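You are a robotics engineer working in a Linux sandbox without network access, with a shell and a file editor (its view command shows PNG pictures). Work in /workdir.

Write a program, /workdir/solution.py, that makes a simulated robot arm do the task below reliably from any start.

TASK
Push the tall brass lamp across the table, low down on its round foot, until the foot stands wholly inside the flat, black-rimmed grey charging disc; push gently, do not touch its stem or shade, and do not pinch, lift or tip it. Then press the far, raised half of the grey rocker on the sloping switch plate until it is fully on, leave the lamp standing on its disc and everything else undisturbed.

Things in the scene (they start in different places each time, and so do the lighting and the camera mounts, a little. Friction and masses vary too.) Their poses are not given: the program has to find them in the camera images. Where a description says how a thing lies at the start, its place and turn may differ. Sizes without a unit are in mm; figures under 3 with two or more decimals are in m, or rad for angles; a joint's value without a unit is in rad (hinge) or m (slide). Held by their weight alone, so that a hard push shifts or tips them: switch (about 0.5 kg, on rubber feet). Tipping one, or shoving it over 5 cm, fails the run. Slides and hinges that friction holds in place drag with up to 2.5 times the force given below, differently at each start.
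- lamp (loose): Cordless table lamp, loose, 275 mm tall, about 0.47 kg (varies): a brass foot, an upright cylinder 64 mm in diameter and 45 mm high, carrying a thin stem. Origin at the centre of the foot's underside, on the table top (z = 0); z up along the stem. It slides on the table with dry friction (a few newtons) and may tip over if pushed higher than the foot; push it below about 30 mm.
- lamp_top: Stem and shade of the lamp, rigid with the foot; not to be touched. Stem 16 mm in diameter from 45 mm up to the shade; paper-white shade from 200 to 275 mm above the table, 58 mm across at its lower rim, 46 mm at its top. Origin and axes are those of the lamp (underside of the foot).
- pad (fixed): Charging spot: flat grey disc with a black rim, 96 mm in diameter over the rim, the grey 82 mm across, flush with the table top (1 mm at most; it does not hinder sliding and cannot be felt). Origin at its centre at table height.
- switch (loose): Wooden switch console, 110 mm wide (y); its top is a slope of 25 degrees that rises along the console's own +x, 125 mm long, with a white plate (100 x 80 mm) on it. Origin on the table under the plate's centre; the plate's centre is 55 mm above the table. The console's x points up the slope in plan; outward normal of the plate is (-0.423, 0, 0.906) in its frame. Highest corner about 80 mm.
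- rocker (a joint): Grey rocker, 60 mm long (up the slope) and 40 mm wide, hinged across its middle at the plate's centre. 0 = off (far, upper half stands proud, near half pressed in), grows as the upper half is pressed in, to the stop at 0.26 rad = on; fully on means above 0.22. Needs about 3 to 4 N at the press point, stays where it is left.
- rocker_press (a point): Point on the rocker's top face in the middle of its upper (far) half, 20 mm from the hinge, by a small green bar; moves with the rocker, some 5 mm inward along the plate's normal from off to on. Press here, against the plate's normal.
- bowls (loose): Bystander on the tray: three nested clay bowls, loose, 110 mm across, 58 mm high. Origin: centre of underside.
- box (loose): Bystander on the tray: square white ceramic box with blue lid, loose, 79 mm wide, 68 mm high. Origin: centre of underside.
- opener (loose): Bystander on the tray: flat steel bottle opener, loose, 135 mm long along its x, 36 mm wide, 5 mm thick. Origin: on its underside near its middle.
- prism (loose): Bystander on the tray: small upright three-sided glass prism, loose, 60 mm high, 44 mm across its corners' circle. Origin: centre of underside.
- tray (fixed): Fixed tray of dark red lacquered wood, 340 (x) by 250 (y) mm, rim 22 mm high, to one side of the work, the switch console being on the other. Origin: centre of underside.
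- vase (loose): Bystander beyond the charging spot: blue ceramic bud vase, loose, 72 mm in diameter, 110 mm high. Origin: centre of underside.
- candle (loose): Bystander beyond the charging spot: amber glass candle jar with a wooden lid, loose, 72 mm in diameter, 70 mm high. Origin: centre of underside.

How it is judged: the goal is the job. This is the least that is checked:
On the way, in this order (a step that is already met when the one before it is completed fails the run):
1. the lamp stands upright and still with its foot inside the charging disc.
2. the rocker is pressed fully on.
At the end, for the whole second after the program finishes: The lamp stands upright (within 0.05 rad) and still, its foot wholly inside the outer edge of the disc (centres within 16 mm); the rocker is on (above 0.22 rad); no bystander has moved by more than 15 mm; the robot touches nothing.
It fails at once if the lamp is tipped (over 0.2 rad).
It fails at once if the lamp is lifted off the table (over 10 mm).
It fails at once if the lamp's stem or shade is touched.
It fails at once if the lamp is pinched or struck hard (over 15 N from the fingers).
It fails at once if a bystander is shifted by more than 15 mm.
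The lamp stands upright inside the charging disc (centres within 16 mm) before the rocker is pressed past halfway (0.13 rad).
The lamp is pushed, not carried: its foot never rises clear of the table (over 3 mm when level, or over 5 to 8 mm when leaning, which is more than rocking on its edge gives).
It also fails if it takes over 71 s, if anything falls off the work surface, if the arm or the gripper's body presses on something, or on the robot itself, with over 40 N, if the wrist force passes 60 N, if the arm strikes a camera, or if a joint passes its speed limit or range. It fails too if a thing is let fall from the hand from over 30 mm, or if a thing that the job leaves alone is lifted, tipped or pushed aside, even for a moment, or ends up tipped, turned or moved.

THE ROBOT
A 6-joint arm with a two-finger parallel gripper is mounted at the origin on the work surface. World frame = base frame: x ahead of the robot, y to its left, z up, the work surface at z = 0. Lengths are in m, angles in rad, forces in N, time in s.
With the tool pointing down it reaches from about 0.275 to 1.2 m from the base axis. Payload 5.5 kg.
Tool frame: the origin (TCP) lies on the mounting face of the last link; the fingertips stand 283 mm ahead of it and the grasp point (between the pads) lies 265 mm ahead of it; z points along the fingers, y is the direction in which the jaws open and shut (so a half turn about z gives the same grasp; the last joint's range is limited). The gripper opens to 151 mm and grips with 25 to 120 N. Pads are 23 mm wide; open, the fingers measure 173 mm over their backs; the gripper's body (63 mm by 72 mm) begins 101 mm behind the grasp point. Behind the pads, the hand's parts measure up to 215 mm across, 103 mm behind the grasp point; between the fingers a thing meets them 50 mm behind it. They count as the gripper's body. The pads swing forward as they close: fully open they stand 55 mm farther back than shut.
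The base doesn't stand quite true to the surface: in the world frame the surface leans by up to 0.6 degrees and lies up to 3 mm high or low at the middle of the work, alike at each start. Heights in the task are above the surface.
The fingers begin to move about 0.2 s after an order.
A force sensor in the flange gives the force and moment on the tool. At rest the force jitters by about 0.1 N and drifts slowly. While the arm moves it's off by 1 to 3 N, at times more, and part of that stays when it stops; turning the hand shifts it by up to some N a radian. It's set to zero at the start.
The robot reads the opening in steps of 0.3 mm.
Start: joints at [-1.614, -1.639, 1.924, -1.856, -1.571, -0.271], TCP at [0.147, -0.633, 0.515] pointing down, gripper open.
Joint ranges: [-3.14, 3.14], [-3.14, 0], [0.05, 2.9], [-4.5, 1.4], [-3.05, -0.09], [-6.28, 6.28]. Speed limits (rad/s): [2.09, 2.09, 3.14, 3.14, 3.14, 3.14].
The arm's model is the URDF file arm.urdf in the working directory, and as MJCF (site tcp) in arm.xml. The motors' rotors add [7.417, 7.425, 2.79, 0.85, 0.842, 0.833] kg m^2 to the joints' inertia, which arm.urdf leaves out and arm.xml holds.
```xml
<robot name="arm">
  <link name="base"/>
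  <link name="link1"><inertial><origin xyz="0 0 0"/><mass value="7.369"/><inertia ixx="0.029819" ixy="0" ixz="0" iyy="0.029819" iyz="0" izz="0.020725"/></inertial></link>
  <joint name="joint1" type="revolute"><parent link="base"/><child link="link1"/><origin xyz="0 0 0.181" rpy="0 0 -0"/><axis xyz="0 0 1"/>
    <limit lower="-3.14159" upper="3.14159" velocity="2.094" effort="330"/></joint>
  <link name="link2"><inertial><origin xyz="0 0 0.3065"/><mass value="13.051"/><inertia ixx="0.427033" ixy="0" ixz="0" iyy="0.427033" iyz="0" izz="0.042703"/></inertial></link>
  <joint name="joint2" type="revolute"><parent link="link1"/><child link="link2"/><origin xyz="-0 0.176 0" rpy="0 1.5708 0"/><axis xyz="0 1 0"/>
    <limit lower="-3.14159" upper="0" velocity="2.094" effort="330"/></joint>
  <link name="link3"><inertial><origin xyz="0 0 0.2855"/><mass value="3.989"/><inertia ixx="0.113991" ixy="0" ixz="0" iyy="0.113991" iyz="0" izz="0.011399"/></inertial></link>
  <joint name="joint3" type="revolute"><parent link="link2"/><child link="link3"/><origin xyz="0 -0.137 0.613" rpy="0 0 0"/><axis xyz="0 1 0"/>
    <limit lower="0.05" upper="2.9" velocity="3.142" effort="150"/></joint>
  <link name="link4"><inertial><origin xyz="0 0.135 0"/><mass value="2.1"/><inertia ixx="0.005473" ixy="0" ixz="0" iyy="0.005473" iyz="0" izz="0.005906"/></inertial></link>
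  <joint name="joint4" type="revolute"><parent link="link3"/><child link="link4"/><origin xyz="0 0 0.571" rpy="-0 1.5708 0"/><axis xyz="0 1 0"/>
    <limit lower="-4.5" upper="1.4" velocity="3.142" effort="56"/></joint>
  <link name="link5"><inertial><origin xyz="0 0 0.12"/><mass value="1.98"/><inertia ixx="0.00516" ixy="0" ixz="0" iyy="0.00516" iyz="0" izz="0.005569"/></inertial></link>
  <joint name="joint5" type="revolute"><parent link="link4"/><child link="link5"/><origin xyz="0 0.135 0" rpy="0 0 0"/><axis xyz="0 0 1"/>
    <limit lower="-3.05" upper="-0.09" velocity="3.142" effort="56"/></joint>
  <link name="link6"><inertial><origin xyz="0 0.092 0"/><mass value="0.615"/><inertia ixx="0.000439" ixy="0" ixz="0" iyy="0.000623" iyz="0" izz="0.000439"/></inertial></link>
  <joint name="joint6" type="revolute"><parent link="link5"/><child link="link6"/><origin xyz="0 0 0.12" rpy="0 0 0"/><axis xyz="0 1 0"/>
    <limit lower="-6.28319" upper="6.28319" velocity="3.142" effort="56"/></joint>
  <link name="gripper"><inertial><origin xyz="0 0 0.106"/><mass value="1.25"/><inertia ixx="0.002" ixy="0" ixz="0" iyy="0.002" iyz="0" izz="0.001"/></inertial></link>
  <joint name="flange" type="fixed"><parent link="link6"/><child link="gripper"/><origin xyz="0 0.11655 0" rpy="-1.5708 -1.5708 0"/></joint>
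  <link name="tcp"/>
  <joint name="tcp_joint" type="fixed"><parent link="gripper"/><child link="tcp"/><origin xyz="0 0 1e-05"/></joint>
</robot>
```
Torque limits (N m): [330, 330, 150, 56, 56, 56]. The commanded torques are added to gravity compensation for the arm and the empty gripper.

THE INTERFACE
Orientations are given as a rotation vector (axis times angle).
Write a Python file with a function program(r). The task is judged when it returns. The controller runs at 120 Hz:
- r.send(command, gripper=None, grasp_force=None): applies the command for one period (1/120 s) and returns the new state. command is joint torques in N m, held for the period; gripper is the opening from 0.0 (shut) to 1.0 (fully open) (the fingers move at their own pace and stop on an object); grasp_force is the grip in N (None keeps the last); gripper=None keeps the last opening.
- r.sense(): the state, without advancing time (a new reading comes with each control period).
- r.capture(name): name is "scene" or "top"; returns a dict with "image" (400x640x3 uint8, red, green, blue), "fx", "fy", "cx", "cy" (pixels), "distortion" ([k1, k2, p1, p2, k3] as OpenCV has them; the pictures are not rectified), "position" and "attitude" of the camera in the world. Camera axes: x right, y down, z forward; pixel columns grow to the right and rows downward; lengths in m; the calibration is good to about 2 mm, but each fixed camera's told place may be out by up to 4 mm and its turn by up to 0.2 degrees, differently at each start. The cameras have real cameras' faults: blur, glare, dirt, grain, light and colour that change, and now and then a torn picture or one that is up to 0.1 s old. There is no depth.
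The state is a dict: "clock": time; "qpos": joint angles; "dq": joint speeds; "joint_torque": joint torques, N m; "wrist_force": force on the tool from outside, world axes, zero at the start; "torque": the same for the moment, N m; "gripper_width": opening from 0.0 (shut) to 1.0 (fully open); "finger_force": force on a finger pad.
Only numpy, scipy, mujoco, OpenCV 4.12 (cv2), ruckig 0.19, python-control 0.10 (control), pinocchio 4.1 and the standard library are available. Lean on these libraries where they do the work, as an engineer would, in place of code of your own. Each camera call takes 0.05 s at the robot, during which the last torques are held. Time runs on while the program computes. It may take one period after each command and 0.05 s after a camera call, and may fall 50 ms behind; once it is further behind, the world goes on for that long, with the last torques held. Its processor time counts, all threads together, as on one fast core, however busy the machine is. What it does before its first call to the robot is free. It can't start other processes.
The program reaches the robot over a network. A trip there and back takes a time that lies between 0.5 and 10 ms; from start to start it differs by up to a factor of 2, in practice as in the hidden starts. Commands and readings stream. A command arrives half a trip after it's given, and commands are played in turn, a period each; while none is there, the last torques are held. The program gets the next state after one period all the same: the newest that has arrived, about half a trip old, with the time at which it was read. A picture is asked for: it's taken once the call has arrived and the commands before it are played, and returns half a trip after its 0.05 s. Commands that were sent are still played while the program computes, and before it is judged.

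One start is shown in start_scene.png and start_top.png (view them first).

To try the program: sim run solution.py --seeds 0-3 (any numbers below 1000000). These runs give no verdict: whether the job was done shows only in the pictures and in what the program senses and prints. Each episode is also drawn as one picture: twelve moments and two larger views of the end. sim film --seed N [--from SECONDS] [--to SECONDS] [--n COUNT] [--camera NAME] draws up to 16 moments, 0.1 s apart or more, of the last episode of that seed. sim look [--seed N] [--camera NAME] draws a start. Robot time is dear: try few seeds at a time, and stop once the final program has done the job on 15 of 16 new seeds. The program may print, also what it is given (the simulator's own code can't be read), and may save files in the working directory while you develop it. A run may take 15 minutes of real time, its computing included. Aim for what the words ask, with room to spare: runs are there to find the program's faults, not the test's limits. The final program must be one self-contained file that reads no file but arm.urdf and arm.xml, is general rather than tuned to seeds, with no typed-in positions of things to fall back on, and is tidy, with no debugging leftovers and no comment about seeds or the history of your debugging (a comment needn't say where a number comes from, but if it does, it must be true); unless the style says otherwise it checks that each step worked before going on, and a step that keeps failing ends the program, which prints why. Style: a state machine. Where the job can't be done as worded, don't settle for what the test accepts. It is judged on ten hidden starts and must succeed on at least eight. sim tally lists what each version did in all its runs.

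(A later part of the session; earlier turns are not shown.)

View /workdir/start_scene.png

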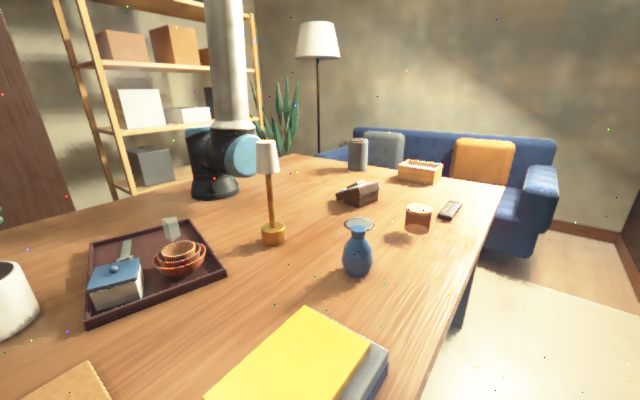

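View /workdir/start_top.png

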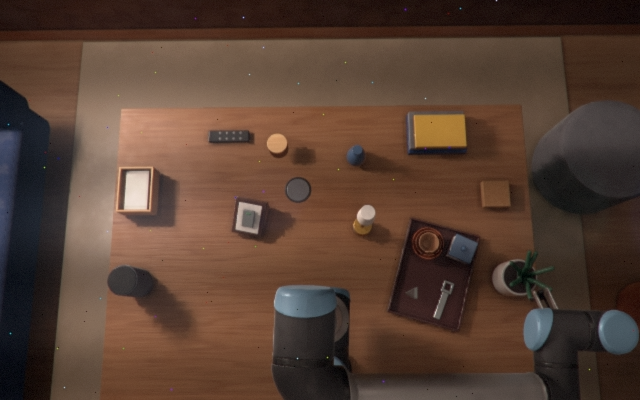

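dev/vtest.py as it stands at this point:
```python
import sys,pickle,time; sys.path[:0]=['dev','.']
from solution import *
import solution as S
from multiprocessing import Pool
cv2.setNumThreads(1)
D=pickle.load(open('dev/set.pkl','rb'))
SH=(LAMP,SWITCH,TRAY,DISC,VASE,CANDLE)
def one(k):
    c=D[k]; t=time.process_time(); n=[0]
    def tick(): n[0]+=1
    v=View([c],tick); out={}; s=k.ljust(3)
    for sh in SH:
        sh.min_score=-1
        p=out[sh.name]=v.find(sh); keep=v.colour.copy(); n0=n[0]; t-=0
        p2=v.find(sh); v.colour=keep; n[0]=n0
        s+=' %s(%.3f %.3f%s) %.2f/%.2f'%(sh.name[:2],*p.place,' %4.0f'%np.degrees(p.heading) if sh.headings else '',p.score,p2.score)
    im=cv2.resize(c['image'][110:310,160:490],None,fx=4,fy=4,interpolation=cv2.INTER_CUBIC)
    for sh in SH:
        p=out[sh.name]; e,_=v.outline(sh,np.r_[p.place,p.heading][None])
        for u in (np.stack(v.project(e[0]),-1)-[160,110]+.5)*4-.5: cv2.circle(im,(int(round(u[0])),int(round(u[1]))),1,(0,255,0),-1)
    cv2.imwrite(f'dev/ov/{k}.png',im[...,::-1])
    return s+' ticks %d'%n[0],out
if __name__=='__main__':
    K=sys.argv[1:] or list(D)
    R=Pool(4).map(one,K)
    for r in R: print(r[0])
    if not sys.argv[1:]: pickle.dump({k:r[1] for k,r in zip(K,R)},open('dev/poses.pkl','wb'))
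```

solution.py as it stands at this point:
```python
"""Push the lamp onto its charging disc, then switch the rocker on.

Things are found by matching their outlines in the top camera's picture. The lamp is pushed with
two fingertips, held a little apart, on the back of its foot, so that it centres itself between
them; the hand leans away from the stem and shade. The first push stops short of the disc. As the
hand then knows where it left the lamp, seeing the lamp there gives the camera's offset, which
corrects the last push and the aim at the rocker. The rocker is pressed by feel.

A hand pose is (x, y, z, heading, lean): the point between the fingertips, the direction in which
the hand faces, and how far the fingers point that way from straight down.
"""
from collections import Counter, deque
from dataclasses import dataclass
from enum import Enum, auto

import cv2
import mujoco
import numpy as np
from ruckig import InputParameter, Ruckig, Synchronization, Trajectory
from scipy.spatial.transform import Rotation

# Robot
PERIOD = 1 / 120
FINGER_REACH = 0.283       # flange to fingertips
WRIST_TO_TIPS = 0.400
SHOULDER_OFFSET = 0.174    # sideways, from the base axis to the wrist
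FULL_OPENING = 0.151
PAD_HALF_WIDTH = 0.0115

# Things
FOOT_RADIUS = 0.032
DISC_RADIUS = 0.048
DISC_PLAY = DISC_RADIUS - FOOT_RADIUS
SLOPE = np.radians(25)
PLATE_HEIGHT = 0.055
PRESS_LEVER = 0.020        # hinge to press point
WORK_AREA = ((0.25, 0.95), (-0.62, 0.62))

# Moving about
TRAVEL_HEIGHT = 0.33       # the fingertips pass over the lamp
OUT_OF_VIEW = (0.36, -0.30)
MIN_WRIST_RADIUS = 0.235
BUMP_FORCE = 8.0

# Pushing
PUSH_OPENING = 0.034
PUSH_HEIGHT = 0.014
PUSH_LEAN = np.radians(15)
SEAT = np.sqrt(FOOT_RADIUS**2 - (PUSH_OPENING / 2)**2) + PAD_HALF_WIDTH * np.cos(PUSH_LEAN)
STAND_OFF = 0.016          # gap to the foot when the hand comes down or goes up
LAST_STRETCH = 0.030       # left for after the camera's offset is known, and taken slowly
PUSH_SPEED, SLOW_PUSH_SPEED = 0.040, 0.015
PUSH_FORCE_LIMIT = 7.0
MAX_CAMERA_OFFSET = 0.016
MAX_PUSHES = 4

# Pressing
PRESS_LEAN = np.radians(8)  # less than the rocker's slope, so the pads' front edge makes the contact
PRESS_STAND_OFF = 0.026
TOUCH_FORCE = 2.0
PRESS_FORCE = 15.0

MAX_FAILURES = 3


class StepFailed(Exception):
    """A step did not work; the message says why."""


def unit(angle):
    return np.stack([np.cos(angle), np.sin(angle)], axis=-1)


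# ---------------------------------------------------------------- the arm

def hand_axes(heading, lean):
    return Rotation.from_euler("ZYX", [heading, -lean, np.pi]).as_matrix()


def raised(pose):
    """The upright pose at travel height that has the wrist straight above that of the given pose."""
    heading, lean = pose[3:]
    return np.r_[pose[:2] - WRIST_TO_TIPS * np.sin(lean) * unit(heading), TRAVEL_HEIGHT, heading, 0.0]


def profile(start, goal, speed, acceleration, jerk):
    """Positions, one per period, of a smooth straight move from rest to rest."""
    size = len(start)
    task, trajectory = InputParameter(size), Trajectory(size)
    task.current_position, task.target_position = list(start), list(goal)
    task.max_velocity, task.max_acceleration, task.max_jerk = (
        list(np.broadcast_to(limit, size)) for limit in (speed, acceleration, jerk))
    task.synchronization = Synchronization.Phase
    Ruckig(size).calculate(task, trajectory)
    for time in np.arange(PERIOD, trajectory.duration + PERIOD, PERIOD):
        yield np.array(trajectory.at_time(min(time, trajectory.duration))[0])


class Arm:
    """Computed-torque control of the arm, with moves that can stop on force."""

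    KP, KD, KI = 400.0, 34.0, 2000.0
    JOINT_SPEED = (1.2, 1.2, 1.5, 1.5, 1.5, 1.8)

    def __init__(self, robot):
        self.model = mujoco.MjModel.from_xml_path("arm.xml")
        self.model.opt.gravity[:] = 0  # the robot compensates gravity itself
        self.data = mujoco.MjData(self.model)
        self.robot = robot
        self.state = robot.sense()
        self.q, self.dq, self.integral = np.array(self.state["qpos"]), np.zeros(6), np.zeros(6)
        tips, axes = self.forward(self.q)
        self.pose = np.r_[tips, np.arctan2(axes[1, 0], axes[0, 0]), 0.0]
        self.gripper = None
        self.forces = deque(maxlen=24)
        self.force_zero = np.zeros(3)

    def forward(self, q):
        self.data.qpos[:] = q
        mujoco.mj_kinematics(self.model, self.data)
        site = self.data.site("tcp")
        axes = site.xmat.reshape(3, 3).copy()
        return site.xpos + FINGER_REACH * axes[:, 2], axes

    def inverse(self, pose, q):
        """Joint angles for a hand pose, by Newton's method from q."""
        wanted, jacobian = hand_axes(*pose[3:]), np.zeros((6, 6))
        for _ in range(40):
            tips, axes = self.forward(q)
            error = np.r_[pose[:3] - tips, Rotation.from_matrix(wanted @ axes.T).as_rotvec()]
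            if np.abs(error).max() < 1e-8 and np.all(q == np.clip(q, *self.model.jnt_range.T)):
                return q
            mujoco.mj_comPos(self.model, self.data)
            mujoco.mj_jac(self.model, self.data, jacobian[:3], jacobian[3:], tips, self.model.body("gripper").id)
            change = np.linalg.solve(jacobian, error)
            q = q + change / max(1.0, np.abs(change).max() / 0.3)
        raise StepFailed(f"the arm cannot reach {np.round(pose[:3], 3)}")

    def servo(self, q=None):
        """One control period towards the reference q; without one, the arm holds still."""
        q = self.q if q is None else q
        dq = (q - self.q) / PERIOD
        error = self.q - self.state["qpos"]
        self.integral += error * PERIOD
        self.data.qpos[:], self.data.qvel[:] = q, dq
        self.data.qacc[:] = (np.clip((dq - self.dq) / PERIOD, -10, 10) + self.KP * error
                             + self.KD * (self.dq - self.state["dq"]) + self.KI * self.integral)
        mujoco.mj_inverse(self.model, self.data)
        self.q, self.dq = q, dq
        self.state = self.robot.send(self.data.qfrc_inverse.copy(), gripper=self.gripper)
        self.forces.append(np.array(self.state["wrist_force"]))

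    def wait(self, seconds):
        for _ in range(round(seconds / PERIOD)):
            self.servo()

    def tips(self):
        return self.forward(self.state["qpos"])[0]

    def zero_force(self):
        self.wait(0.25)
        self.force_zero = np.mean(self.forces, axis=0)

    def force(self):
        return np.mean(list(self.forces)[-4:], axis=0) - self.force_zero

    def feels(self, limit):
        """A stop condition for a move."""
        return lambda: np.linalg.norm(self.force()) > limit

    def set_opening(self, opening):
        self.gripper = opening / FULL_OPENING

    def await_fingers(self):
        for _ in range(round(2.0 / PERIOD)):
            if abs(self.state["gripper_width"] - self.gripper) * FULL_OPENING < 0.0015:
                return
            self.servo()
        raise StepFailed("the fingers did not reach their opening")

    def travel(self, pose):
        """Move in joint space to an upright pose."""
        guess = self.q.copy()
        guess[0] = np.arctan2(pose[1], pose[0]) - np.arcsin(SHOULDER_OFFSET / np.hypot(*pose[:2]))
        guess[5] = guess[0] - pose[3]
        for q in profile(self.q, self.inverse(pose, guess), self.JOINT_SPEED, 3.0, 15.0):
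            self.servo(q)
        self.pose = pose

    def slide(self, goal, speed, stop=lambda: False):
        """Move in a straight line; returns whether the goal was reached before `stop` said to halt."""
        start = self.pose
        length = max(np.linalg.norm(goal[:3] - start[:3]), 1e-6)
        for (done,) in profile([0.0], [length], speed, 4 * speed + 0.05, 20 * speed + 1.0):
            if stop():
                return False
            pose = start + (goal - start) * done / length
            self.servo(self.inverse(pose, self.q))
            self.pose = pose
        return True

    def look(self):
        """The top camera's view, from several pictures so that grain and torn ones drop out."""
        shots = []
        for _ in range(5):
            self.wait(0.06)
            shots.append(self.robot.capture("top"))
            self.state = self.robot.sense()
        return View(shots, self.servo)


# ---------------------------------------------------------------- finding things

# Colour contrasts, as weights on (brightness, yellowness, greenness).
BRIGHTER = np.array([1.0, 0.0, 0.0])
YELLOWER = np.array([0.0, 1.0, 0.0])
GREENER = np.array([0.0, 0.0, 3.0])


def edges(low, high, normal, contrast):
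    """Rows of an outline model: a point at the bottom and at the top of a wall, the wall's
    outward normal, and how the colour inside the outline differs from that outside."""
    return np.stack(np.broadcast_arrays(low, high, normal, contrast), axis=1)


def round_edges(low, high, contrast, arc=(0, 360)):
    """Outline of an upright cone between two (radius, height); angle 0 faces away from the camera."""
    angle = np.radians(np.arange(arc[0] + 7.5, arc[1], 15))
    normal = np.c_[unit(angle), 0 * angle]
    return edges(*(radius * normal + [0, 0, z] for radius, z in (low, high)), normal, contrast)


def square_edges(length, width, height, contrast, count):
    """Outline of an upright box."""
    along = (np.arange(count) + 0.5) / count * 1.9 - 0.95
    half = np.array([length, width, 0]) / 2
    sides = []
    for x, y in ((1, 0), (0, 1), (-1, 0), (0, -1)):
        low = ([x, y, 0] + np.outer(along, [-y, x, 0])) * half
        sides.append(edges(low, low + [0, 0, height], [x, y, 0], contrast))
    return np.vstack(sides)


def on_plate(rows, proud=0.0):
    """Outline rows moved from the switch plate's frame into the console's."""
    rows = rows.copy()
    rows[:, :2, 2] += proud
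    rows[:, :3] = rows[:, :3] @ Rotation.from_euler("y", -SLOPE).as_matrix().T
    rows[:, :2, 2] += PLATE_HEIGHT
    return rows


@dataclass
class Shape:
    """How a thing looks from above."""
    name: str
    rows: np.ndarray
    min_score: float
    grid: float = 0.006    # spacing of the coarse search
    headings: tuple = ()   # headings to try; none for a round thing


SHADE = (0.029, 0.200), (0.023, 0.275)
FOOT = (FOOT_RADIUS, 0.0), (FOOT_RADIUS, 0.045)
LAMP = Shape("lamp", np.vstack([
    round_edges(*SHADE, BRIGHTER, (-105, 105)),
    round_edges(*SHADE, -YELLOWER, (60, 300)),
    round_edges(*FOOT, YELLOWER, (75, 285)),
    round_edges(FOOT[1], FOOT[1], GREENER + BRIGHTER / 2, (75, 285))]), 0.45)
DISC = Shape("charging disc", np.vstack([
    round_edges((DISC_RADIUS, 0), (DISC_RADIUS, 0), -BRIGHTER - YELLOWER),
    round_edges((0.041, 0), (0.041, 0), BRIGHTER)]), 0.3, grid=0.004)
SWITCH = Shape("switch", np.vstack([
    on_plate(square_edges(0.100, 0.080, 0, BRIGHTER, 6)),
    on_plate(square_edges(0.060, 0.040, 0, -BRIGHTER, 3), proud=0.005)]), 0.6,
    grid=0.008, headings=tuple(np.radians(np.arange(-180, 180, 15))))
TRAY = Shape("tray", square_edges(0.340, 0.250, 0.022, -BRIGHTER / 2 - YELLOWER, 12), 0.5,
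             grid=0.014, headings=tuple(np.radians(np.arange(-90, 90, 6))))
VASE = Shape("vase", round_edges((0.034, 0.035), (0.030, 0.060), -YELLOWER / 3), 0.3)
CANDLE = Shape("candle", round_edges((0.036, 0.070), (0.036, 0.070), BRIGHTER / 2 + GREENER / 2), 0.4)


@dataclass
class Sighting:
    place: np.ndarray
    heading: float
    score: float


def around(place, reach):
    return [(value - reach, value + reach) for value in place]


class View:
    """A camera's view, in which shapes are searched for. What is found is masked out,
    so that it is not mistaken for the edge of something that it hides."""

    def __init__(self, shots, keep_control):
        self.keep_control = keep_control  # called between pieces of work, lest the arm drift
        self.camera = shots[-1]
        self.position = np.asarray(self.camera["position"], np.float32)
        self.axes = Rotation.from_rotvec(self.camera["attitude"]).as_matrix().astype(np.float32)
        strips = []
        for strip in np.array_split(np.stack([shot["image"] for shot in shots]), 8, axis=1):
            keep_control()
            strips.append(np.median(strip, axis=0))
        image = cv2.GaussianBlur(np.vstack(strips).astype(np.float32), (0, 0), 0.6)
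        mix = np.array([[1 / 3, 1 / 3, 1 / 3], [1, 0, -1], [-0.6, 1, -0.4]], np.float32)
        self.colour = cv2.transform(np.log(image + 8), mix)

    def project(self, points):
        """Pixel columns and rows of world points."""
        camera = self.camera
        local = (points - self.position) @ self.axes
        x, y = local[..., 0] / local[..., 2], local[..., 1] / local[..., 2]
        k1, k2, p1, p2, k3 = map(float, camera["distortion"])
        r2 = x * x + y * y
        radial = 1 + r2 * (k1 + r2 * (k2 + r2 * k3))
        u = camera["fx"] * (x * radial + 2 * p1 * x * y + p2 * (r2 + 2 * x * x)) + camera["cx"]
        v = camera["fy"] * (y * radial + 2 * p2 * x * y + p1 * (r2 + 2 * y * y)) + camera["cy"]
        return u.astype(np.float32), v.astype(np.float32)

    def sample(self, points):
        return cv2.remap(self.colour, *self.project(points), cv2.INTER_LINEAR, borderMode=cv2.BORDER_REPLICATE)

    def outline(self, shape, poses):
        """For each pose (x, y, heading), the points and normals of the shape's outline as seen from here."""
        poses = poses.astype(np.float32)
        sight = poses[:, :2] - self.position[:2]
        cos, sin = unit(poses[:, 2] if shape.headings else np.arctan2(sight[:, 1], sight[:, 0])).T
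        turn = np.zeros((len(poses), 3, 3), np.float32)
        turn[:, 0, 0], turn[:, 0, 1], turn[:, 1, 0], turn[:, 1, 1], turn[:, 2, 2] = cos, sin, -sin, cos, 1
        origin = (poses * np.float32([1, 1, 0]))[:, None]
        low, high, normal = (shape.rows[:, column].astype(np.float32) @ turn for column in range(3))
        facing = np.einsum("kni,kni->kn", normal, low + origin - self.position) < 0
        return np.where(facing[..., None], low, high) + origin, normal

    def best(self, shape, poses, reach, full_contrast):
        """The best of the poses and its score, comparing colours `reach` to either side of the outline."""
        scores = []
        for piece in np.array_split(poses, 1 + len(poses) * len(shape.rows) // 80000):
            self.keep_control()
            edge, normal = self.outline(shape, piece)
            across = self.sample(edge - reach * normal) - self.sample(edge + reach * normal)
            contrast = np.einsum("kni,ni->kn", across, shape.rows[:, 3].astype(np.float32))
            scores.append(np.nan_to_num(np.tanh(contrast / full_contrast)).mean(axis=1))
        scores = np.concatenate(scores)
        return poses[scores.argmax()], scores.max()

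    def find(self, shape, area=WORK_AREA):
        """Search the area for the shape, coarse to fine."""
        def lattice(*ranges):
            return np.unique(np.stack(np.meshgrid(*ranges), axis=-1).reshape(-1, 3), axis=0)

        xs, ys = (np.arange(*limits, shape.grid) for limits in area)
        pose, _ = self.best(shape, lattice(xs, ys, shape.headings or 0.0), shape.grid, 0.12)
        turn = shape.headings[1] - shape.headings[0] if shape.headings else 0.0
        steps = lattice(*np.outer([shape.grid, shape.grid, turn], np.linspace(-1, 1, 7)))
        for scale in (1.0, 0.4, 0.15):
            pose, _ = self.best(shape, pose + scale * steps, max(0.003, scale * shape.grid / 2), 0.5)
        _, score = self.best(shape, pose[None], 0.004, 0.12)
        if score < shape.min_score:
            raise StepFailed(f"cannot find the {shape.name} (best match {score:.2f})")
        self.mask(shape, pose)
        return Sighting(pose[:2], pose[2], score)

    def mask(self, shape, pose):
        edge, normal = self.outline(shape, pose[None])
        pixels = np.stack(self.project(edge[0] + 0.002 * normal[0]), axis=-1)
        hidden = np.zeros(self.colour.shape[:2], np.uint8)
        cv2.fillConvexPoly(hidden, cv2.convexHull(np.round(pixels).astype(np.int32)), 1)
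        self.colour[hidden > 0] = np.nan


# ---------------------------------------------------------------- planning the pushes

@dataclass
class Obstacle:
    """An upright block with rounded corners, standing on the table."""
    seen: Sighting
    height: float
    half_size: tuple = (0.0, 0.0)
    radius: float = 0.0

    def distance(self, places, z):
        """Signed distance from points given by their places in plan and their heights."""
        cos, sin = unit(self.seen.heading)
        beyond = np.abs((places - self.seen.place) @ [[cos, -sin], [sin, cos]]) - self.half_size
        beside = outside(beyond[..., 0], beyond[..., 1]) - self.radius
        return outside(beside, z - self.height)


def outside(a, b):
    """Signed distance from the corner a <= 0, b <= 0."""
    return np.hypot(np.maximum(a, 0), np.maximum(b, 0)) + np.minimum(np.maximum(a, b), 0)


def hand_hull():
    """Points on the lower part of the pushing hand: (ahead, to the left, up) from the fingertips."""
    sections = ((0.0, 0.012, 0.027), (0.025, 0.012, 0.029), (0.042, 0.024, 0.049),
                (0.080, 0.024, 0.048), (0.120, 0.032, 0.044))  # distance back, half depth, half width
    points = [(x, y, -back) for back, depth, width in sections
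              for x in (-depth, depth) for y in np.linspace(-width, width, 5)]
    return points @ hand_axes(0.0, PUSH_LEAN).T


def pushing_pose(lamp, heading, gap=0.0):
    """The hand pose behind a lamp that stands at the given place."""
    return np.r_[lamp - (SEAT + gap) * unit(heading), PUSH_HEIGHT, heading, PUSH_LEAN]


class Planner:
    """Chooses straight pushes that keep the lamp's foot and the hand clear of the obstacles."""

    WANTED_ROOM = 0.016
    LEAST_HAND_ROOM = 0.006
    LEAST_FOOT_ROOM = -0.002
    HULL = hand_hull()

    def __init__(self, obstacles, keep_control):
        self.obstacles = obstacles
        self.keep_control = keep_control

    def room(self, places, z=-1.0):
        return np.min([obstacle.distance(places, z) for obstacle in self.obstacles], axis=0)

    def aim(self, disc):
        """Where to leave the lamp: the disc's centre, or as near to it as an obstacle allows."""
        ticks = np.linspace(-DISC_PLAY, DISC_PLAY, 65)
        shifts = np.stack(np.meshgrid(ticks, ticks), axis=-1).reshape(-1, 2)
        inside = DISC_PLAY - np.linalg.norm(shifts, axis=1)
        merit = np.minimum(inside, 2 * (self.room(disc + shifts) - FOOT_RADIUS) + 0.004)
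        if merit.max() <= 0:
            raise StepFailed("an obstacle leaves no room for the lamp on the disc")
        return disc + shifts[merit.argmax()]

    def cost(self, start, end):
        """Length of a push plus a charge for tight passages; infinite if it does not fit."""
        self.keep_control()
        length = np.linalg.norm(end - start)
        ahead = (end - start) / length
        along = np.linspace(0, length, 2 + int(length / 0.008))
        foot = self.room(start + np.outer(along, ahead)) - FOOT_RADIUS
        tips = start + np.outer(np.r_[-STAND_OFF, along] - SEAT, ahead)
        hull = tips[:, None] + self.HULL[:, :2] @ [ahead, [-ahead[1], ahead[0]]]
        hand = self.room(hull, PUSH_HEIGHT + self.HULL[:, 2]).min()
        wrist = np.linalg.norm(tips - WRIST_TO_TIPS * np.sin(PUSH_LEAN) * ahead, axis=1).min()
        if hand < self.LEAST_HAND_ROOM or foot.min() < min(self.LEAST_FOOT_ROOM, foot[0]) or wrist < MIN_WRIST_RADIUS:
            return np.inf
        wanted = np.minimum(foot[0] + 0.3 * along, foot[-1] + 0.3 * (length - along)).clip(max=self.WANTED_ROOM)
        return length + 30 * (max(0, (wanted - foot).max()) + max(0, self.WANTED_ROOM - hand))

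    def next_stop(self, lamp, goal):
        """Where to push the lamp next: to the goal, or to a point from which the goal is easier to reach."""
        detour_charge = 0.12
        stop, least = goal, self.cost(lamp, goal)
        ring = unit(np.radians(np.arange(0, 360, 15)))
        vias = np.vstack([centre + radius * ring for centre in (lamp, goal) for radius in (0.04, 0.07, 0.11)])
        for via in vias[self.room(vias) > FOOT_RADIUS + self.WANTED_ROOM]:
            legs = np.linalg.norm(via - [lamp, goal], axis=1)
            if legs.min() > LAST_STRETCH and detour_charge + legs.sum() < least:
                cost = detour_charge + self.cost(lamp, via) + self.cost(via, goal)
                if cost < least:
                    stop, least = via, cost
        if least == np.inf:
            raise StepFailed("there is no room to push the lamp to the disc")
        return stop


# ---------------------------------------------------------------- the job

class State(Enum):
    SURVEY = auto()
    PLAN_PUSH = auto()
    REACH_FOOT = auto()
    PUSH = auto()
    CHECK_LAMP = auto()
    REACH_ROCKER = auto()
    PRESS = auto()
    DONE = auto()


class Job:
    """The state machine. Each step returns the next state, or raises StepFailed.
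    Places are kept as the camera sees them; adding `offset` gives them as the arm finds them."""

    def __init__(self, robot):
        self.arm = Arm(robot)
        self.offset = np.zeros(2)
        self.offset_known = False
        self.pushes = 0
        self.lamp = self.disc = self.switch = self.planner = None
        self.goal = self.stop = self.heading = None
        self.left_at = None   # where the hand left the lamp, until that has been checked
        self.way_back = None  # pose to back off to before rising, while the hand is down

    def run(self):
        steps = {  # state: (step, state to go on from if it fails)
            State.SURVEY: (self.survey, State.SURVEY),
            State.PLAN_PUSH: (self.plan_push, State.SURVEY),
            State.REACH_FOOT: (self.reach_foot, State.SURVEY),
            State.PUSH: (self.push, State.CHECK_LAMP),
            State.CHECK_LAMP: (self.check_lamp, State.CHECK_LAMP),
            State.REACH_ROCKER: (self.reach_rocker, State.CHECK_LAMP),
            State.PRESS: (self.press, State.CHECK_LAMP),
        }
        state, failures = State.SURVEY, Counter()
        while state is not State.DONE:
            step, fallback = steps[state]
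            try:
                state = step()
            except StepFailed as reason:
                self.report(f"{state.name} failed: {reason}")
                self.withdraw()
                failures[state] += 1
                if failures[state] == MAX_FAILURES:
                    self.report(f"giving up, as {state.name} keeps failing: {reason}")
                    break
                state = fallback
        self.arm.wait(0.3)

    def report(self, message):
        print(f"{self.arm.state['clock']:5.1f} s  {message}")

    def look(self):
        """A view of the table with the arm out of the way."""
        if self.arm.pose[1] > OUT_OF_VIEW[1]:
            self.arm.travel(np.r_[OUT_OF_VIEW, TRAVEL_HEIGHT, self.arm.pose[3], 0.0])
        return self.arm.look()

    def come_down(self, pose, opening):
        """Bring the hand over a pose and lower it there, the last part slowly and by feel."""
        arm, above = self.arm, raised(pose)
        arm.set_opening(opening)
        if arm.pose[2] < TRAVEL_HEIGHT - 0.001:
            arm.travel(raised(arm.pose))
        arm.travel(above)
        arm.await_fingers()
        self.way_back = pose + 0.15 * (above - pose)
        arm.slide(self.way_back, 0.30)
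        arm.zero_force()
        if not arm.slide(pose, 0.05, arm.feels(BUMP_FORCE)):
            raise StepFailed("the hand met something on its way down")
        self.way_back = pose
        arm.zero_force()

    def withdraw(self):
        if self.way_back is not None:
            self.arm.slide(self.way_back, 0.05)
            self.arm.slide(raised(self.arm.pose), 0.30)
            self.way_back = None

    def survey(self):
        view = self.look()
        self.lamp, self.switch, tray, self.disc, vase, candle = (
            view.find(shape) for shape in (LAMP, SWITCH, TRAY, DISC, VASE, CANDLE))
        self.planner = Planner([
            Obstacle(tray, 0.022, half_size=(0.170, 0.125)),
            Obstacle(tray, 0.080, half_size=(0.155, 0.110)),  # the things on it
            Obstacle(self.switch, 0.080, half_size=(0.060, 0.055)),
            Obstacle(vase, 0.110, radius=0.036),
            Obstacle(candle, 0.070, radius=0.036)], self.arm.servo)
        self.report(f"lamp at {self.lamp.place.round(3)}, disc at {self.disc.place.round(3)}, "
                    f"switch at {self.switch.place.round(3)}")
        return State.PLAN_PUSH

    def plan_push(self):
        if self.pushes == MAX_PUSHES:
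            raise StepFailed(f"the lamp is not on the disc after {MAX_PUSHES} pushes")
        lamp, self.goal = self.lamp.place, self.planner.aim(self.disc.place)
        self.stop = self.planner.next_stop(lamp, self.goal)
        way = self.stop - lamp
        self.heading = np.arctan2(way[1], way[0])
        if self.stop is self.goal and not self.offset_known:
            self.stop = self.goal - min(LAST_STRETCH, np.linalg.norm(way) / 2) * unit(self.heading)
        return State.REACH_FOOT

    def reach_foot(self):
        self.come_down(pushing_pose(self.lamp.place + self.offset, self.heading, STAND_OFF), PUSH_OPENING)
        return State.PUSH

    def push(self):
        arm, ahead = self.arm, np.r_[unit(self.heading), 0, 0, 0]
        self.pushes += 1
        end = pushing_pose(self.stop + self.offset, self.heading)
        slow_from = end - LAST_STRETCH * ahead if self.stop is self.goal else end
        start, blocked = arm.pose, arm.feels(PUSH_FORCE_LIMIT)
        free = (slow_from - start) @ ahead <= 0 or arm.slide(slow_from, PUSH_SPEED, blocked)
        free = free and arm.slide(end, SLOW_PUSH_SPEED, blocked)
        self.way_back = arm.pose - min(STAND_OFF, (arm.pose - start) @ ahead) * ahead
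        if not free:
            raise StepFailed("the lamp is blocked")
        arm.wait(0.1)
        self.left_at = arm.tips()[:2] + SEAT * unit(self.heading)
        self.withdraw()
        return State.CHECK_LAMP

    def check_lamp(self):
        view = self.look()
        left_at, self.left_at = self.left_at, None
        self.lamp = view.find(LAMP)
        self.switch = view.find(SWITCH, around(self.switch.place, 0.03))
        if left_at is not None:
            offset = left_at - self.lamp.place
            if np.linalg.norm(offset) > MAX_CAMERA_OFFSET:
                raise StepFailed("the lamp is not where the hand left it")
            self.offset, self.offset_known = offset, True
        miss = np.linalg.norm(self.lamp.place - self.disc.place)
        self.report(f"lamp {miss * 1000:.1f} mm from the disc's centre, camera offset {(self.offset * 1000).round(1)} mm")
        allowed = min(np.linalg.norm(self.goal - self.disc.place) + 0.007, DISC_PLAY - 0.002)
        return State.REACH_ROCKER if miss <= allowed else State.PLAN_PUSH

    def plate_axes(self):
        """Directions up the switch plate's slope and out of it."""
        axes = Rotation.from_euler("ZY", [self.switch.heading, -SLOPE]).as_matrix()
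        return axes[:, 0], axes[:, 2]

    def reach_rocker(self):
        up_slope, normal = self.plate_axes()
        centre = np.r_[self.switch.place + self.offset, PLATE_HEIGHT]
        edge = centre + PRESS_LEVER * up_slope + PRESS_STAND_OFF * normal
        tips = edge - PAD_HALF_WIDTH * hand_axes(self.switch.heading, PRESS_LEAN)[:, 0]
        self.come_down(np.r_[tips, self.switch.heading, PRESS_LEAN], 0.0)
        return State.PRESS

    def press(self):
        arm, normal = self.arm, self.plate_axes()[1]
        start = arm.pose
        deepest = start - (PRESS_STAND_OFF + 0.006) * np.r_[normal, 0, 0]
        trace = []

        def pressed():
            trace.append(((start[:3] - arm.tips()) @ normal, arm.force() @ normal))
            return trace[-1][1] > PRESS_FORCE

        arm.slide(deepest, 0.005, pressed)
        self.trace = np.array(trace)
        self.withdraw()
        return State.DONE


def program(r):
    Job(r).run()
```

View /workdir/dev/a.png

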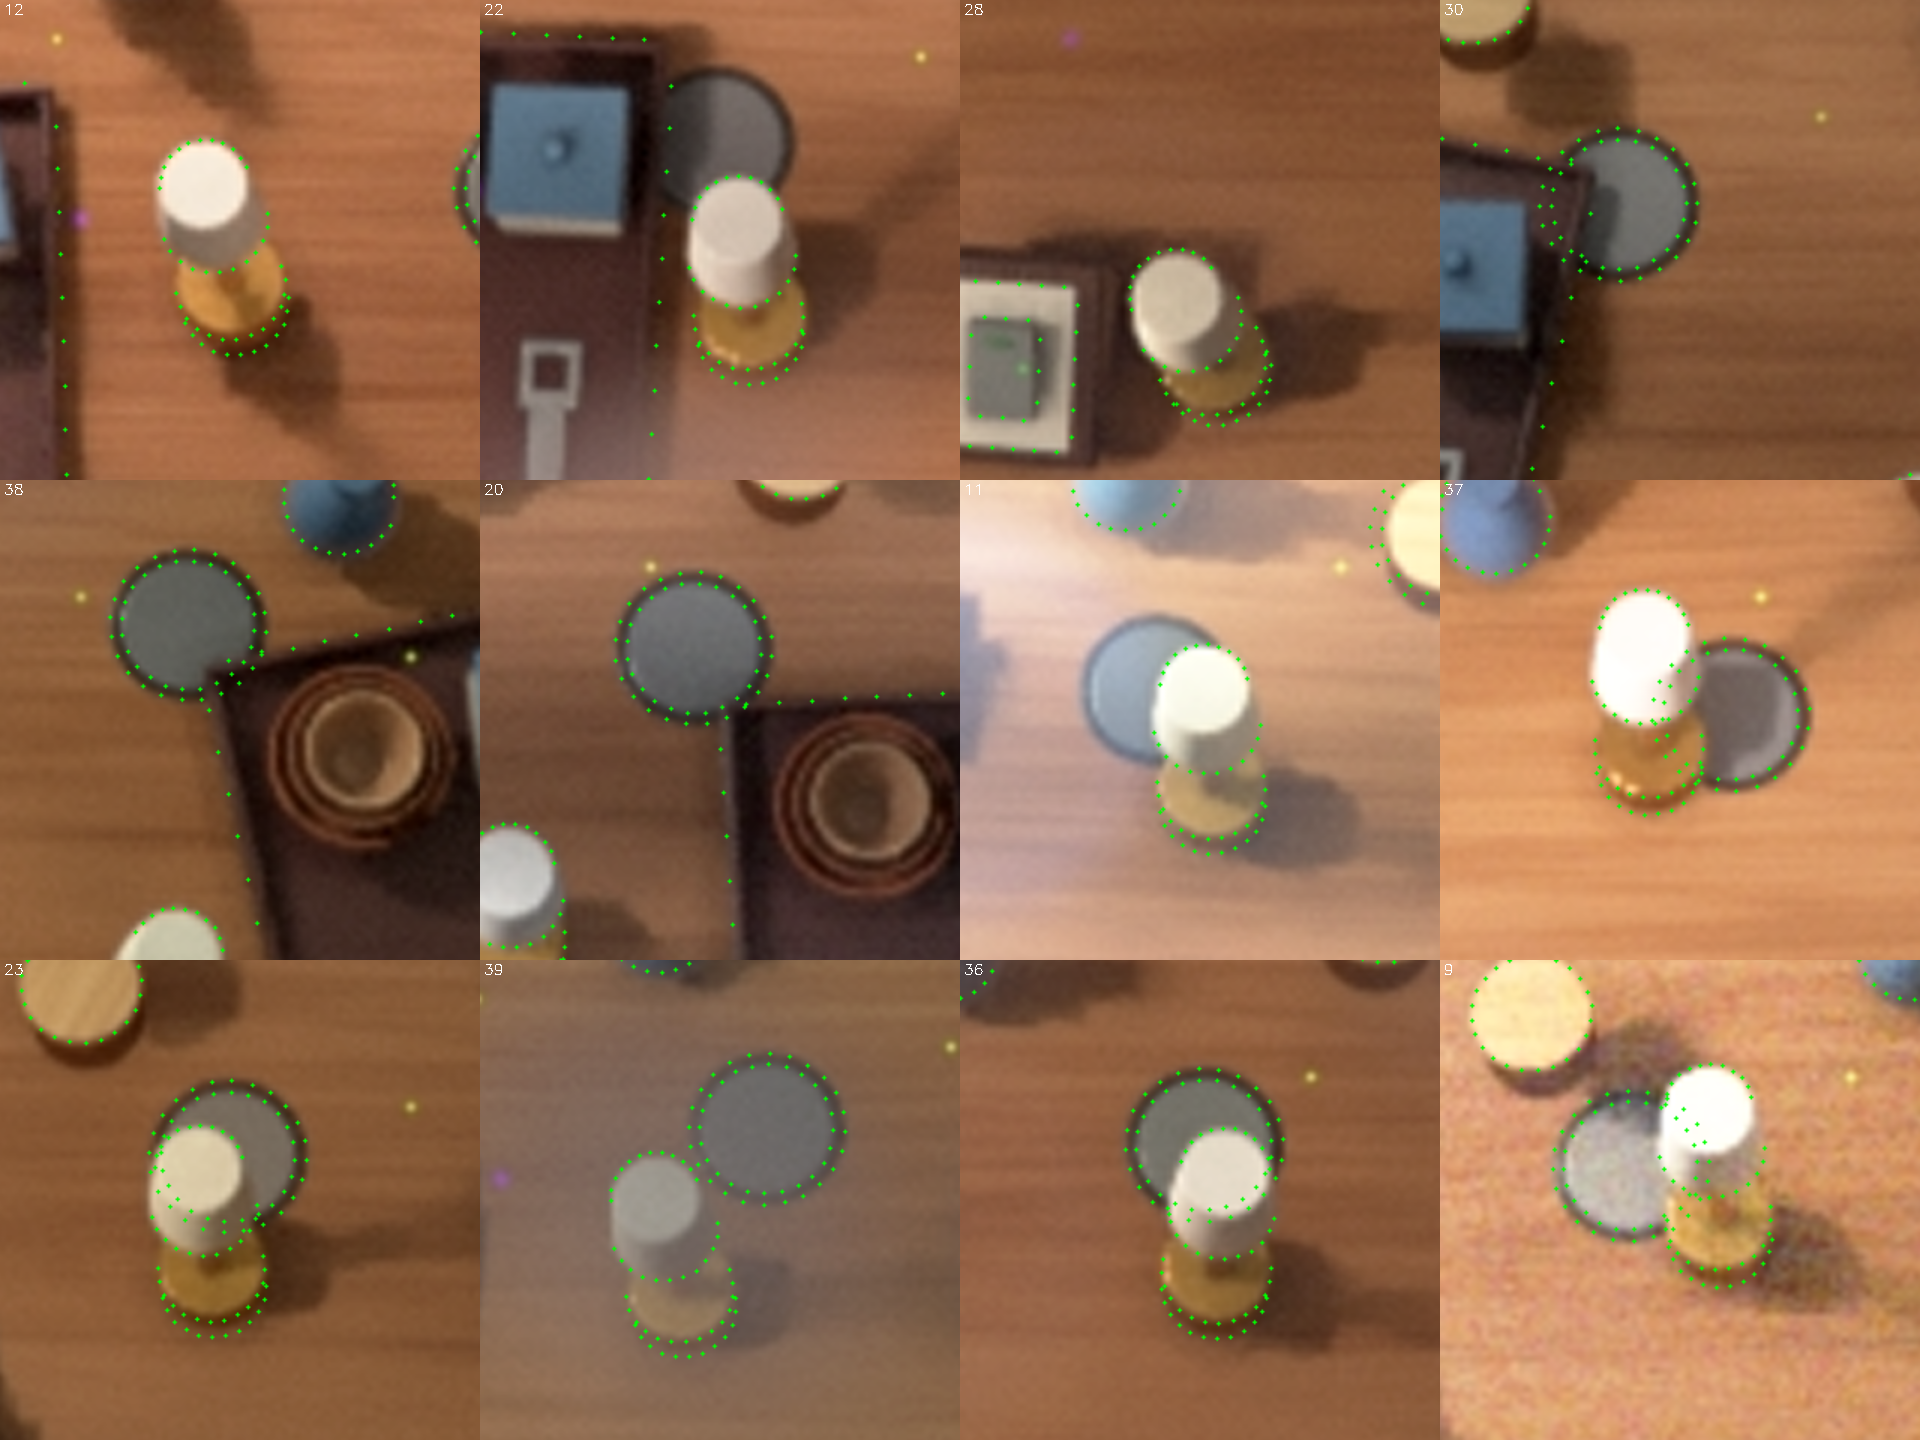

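```bash
cd /workdir; python - <<'E'
s=open('solution.py').read()
s=s.replace('''    headings: tuple = ()   # headings to try; none for a round thing
''','''    headings: tuple = ()   # headings to try; none for a round thing
    layers: int = 1        # the rows are so many like outlines, which count only where all of them agree
''')
s=s.replace('''    round_edges((DISC_RADIUS, 0), (DISC_RADIUS, 0), -BRIGHTER - YELLOWER),
    round_edges((0.041, 0), (0.041, 0), BRIGHTER)]), 0.3, grid=0.004)''','''    round_edges(RIM, RIM, -BRIGHTER),
    round_edges(RIM, RIM, -YELLOWER),
    round_edges(GREY, GREY, BRIGHTER)]), 0.3, grid=0.003, layers=3)''')
s=s.replace('''LAMP = Shape(''','''RIM, GREY = (DISC_RADIUS, 0.0), (0.041, 0.0)
LAMP = Shape(''')
s=s.replace('''            scores.append(np.nan_to_num(np.tanh(contrast / full_contrast)).mean(axis=1))
''','''            match = np.tanh(contrast.reshape(len(piece), shape.layers, -1).min(axis=1) / full_contrast)
            visible = np.isfinite(match).sum(axis=1)
            scores.append(np.nansum(match, axis=1) / np.maximum(visible, 0.6 * match.shape[1]))
''')
s=s.replace("pose, _ = self.best(shape, lattice(xs, ys, shape.headings or 0.0), shape.grid, 0.12)","pose, _ = self.best(shape, lattice(xs, ys, shape.headings or 0.0), max(0.004, shape.grid), 0.12)")
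open('solution.py','w').write(s)
E
cp dev/poses.pkl dev/poses0.pkl; OMP_NUM_THREADS=1 python dev/vtest.py | sed 's/ ticks.*//'
cat > dev/v2.py <<'E'
import sys,pickle; sys.path[:0]=['dev','.']
from solution import *
D=pickle.load(open('dev/set.pkl','rb')); P=pickle.load(open('dev/poses.pkl','rb'));P0=pickle.load(open('dev/poses0.pkl','rb'))
print({k:round(1e3*np.linalg.norm(P[k]['charging disc'].place-P0[k]['charging disc'].place),1) for k in P})
SHD=Shape('s',LAMP.rows[:30],-1); FT=Shape('f',LAMP.rows[30:],-1)
E_=[];T=[];RK=[]
for k in D:
    p=P[k]['lamp'].place
    a=View([D[k]],lambda:None).find(SHD,around(p,.004)).place; b=View([D[k]],lambda:None).find(FT,around(p,.004)).place
    E_.append(np.r_[a-p,b-p]*1e3)
    v=View([D[k]],lambda:None); t=P[k]['tray']; out=[]
    for side,ax in enumerate([(1,0),(0,1),(-1,0),(0,-1)]):
        sh=Shape('t',TRAY.rows[12*side:12*side+12],-1,headings=(0,1)); n=unit(t.heading+side*np.pi/2); d=np.arange(-.012,.012,.0005)
        q,_=v.best(sh,np.c_[t.place+np.outer(d,n),0*d+t.heading],.003,.5); out.append((q[:2]-t.place)@n*1e3)
    T.append(out)
    w=P[k]['switch']; q=np.r_[w.place,w.heading]; sh=[Shape('r',on_plate(square_edges(.06,.04,0,-BRIGHTER,6),h),-1,headings=(0,1)) for h in np.arange(0,.02,.001)]
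    RK.append(np.argmax([v.best(s,q[None],.003,.5)[1] for s in sh]))
np.set_printoptions(precision=1,suppress=True)
E_=np.array(E_);T=np.array(T); print(E_[:4],E_.mean(0),E_.std(0)); print(T[:4],T.mean(0),T.std(0)); print(RK)
E
python dev/v2.py
```

```text
g0  la(0.521 -0.069) 0.78/0.60 sw(0.493 0.391    6) 0.93/0.72 tr(0.546 -0.282    2) 0.97/0.36 ch(0.657 0.048) 0.97/0.00 va(0.784 -0.147) 0.91/0.53 ca(0.795 0.113) 0.97/0.58
g1  la(0.563 0.084) 0.88/0.37 sw(0.515 -0.270    1) 0.99/0.70 tr(0.581 0.409   -8) 0.91/0.50 ch(0.632 -0.006) 0.83/0.00 va(0.778 0.178) 0.67/0.42 ca(0.785 -0.137) 0.99/0.55
g2  la(0.442 0.018) 0.84/0.45 sw(0.478 -0.259    4) 0.96/0.80 tr(0.352 0.416   10) 0.91/0.55 ch(0.626 -0.016) 0.95/-0.00 va(0.767 -0.143) 0.86/0.48 ca(0.739 0.178) 0.98/0.60
g3  la(0.469 0.060) 0.78/0.45 sw(0.453 -0.257    6) 0.96/0.68 tr(0.547 0.402   -2) 0.90/0.66 ch(0.664 0.085) 0.67/0.05 va(0.721 -0.129) 0.89/0.42 ca(0.732 0.168) 0.91/0.59
4   la(0.483 -0.076) 0.89/0.52 sw(0.521 0.423   13) 0.94/0.69 tr(0.525 -0.269    1) 0.95/0.32 ch(0.658 -0.023) 0.93/0.02 va(0.772 -0.143) 0.89/0.47 ca(0.762 0.149) 0.94/0.58
5   la(0.584 0.052) 0.88/0.41 sw(0.367 0.402   10) 0.99/0.73 tr(0.432 -0.265    8) 0.91/0.58 ch(0.633 -0.021) 0.92/0.17 va(0.788 0.110) 0.74/0.39 ca(0.807 -0.148) 0.98/0.48
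6   la(0.565 0.075) 0.80/0.49 sw(0.524 -0.287   -9) 0.99/0.74 tr(0.409 0.406    9) 0.94/0.38 ch(0.672 0.030) 0.93/0.10 va(0.736 0.147) 0.89/0.54 ca(0.804 -0.140) 0.96/0.64
7   la(0.531 0.124) 0.89/0.49 sw(0.626 0.340  -24) 0.99/0.65 tr(0.387 -0.314  -18) 0.95/0.28 ch(0.643 0.077) 0.96/0.11 va(0.749 -0.166) 0.87/0.56 ca(0.791 0.102) 0.99/0.57
8   la(0.450 0.080) 0.87/0.53 sw(0.395 -0.358  -21) 0.98/0.71 tr(0.531 0.303   -9) 0.94/0.44 ch(0.672 -0.020) 0.95/0.03 va(0.786 0.133) 0.89/0.48 ca(0.756 -0.144) 0.98/0.63
9   la(0.617 0.031) 0.88/0.46 sw(0.477 -0.339    6) 0.98/0.64 tr(0.433 0.334   12) 0.85/0.35 ch(0.664 0.084) 0.74/0.00 va(0.786 -0.094) 0.81/0.42 ca(0.740 0.138) 0.96/0.57
10  la(0.506 -0.061) 0.89/0.52 sw(0.401 -0.293   -3) 0.99/0.67 tr(0.588 0.351  -10) 0.93/0.49 ch(0.654 -0.072) 0.87/0.00 va(0.759 -0.108) 0.86/0.49 ca(0.783 0.151) 0.97/0.61
11  la(0.567 0.049) 0.64/0.39 sw(0.421 -0.289  -19) 0.93/0.56 tr(0.563 0.379  -17) 0.76/0.42 ch(0.636 0.085) 0.68/0.03 va(0.760 0.110) 0.61/0.33 ca(0.722 -0.086) 0.96/0.50
12  la(0.575 0.124) 0.89/0.48 sw(0.606 -0.347  -14) 0.97/0.75 tr(0.528 0.350    4) 0.94/0.42 ch(0.647 -0.054) 0.95/0.03 va(0.800 0.199) 0.78/0.53 ca(0.811 -0.171) 0.96/0.59
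13  la(0.424 0.083) 0.88/0.54 sw(0.383 0.343    0) 0.95/0.59 tr(0.529 -0.347   10) 0.93/0.47 ch(0.633 0.090) 0.87/0.06 va(0.751 0.136) 0.74/0.43 ca(0.736 -0.140) 0.98/0.53
14  la(0.552 -0.074) 0.93/0.45 sw(0.445 -0.442    9) 0.97/0.70 tr(0.463 0.226    1) 0.85/0.44 ch(0.663 0.011) 0.91/0.17 va(0.805 0.100) 0.78/0.41 ca(0.769 -0.125) 0.96/0.59
15  la(0.466 -0.063) 0.90/0.51 sw(0.509 0.375   -5) 0.99/0.72 tr(0.363 -0.287  -18) 0.97/0.28 ch(0.657 -0.070) 0.95/0.02 va(0.739 -0.158) 0.84/0.42 ca(0.761 0.161) 0.96/0.49
16  la(0.502 0.055) 0.83/0.46 sw(0.665 0.278  -22) 0.97/0.73 tr(0.521 -0.384   -8) 0.97/0.55 ch(0.662 -0.093) 0.97/0.10 va(0.795 -0.146) 0.83/0.43 ca(0.757 0.158) 0.96/0.55
17  la(0.473 -0.025) 0.88/0.44 sw(0.511 -0.345   -7) 0.93/0.71 tr(0.485 0.349    6) 0.88/0.39 ch(0.640 -0.022) 0.93/0.04 va(0.733 0.108) 0.89/0.40 ca(0.752 -0.190) 0.98/0.61
18  la(0.536 0.084) 0.92/0.43 sw(0.465 -0.272   -5) 0.98/0.68 tr(0.432 0.389    5) 0.88/0.59 ch(0.680 0.014) 0.94/0.00 va(0.808 -0.079) 0.83/0.49 ca(0.768 0.106) 0.95/0.52
19  la(0.487 -0.043) 0.83/0.48 sw(0.418 0.380   19) 0.95/0.73 tr(0.457 -0.294    5) 0.98/0.31 ch(0.642 0.043) 0.93/0.08 va(0.769 0.159) 0.85/0.46 ca(0.725 -0.109) 0.95/0.58
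20  la(0.461 0.027) 0.87/0.55 sw(0.423 0.459   11) 0.92/0.75 tr(0.445 -0.235    4) 0.93/0.37 ch(0.648 -0.085) 0.93/0.00 va(0.756 0.109) 0.86/0.41 ca(0.758 -0.145) 0.97/0.58
21  la(0.526 -0.004) 0.90/0.47 sw(0.560 0.375  -29) 0.99/0.63 tr(0.383 -0.280  -16) 0.98/0.26 ch(0.659 0.100) 0.93/0.00 va(0.743 -0.128) 0.89/0.65 ca(0.772 0.160) 0.95/0.60
22  la(0.532 0.074) 0.89/0.68 sw(0.509 -0.412    6) 0.98/0.78 tr(0.534 0.254    0) 0.82/0.38 ch(0.647 0.102) 0.61/0.05 va(0.759 -0.093) 0.87/0.50 ca(0.779 0.155) 0.99/0.64
23  la(0.579 0.077) 0.84/0.58 sw(0.610 -0.354   17) 0.99/0.71 tr(0.356 0.295   19) 0.85/0.37 ch(0.661 0.071) 0.80/0.05 va(0.783 -0.128) 0.72/0.52 ca(0.745 0.159) 0.98/0.46
24  la(0.480 -0.085) 0.83/0.54 sw(0.408 -0.429    4) 0.99/0.71 tr(0.413 0.245    0) 0.92/0.37 ch(0.655 0.015) 0.97/0.07 va(0.790 0.138) 0.90/0.59 ca(0.792 -0.136) 0.98/0.49
25  la(0.444 0.008) 0.87/0.51 sw(0.575 0.323   -7) 0.90/0.76 tr(0.389 -0.324  -18) 0.96/0.42 ch(0.629 -0.060) 0.89/0.13 va(0.756 -0.104) 0.83/0.41 ca(0.732 0.176) 0.97/0.57
26  la(0.445 -0.095) 0.88/0.45 sw(0.593 -0.391    5) 0.99/0.66 tr(0.526 0.266    2) 0.94/0.42 ch(0.669 0.010) 0.98/0.05 va(0.776 -0.129) 0.86/0.45 ca(0.808 0.129) 0.96/0.58
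27  la(0.455 0.042) 0.75/0.53 sw(0.504 -0.380  -11) 0.95/0.79 tr(0.584 0.276   -9) 0.97/0.28 ch(0.674 0.061) 0.95/0.16 va(0.745 -0.151) 0.89/0.50 ca(0.814 0.101) 0.96/0.64
28  la(0.437 0.151) 0.82/0.45 sw(0.431 0.269   -4) 0.93/0.58 tr(0.453 -0.399    6) 0.98/0.35 ch(0.631 -0.033) 0.96/0.19 va(0.817 0.155) 0.88/0.47 ca(0.764 -0.152) 0.96/0.60
29  la(0.551 0.014) 0.82/0.47 sw(0.422 -0.327    9) 0.99/0.60 tr(0.408 0.322    1) 0.97/0.27 ch(0.634 -0.093) 0.93/0.00 va(0.754 -0.127) 0.92/0.56 ca(0.800 0.166) 0.94/0.58
30  la(0.427 -0.091) 0.85/0.62 sw(0.446 -0.412  -21) 0.97/0.70 tr(0.546 0.245  -12) 0.90/0.45 ch(0.670 0.075) 0.85/0.09 va(0.771 -0.151) 0.88/0.53 ca(0.786 0.159) 0.96/0.59
31  la(0.623 -0.166) 0.94/0.45 sw(0.382 -0.309  -14) 0.86/0.59 tr(0.526 0.359  -17) 0.86/0.36 ch(0.661 -0.091) 0.89/0.04 va(0.786 0.146) 0.84/0.36 ca(0.757 -0.140) 0.99/0.63
32  la(0.573 -0.041) 0.79/0.42 sw(0.432 0.310    1) 0.89/0.65 tr(0.519 -0.374    8) 0.96/0.52 ch(0.662 0.095) 0.91/0.04 va(0.758 0.106) 0.78/0.39 ca(0.748 -0.093) 0.96/0.59
33  la(0.494 0.047) 0.82/0.49 sw(0.434 0.386   -7) 0.99/0.72 tr(0.442 -0.296   -1) 0.99/0.37 ch(0.658 -0.025) 0.97/0.04 va(0.781 0.200) 0.91/0.54 ca(0.792 -0.129) 0.97/0.59
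34  la(0.420 0.074) 0.82/0.50 sw(0.374 0.402   25) 0.98/0.73 tr(0.487 -0.258   14) 0.97/0.24 ch(0.651 0.057) 0.91/0.00 va(0.806 0.109) 0.88/0.52 ca(0.746 -0.133) 0.97/0.66
35  la(0.496 -0.097) 0.93/0.51 sw(0.422 -0.404    3) 0.99/0.60 tr(0.554 0.255  -11) 0.97/0.45 ch(0.635 -0.099) 0.97/0.05 va(0.752 -0.119) 0.88/0.47 ca(0.804 0.137) 0.95/0.57
36  la(0.575 -0.004) 0.86/0.46 sw(0.550 0.379   -7) 0.94/0.70 tr(0.496 -0.287   -3) 0.97/0.22 ch(0.663 0.004) 0.94/0.00 va(0.773 0.163) 0.64/0.42 ca(0.793 -0.100) 0.97/0.59
37  la(0.615 0.042) 0.89/0.49 sw(0.385 -0.302    2) 0.98/0.72 tr(0.455 0.370   -8) 0.95/0.29 ch(0.645 -0.007) 0.90/0.10 va(0.761 0.132) 0.87/0.46 ca(0.791 -0.153) 0.96/0.63
38  la(0.425 -0.070) 0.84/0.51 sw(0.371 0.397    1) 0.92/0.73 tr(0.507 -0.259   13) 0.94/0.29 ch(0.676 -0.091) 0.97/0.02 va(0.747 -0.181) 0.91/0.53 ca(0.745 0.181) 0.97/0.57
39  la(0.547 0.109) 0.69/0.40 sw(0.453 -0.305    4) 0.94/0.68 tr(0.485 0.390   -7) 0.93/0.33 ch(0.658 0.058) 0.72/0.00 va(0.780 0.123) 0.76/0.41 ca(0.781 -0.117) 0.89/0.59
{'g0': np.float64(1.5), 'g1': np.float64(0.1), 'g2': np.float64(0.8), 'g3': np.float64(1.1), '4': np.float64(1.4), '5': np.float64(1.7), '6': np.float64(1.0), '7': np.float64(1.0), '8': np.float64(0.8), '9': np.float64(0.1), '10': np.float64(0.5), '11': np.float64(205.6), '12': np.float64(1.3), '13': np.float64(0.4), '14': np.float64(0.6), '15': np.float64(1.3), '16': np.float64(0.8), '17': np.float64(0.3), '18': np.float64(1.0), '19': np.float64(1.2), '20': np.float64(0.9), '21': np.float64(1.7), '22': np.float64(234.2), '23': np.float64(0.7), '24': np.float64(1.6), '25': np.float64(0.5), '26': np.float64(0.8), '27': np.float64(1.6), '28': np.float64(0.5), '29': np.float64(0.8), '30': np.float64(0.4), '31': np.float64(0.6), '32': np.float64(0.1), '33': np.float64(1.3), '34': np.float64(2.2), '35': np.float64(1.0), '36': np.float64(0.5), '37': np.float64(1.4), '38': np.float64(1.1), '39': np.float64(0.6)}
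[[-0.3  0.8  0.  -5.7]
 [-0.5  0.   0.3  0. ]
 [ 0.   1.2  0.5 -2.9]
 [ 0.   0.5  0.8 -2.8]] [-0.6  0.7  1.2 -1.9] [0.6 0.5 1.  1.4]
[[-1.5  0.  -0.5 -0.5]
 [-0.5 -1.5 -4.  -2.5]
 [-0.5  0.   0.  -1.5]
 [-2.   0.  -2.  11.5]] [-1.5 -1.4 -1.1  1. ] [1.2 1.3 3.  5. ]
[np.int64(0), np.int64(16), np.int64(10), np.int64(11), np.int64(1), np.int64(9), np.int64(7), np.int64(1), np.int64(7), np.int64(11), np.int64(9), np.int64(10), np.int64(19), np.int64(11), np.int64(15), np.int64(9), np.int64(3), np.int64(8), np.int64(16), np.int64(10), np.int64(2), np.int64(3), np.int64(7), np.int64(10), np.int64(9), np.int64(7), np.int64(11), np.int64(8), np.int64(3), np.int64(10), np.int64(14), np.int64(8), np.int64(5), np.int64(3), np.int64(5), np.int64(6), np.int64(3), np.int64(10), np.int64(5), np.int64(11)]
```

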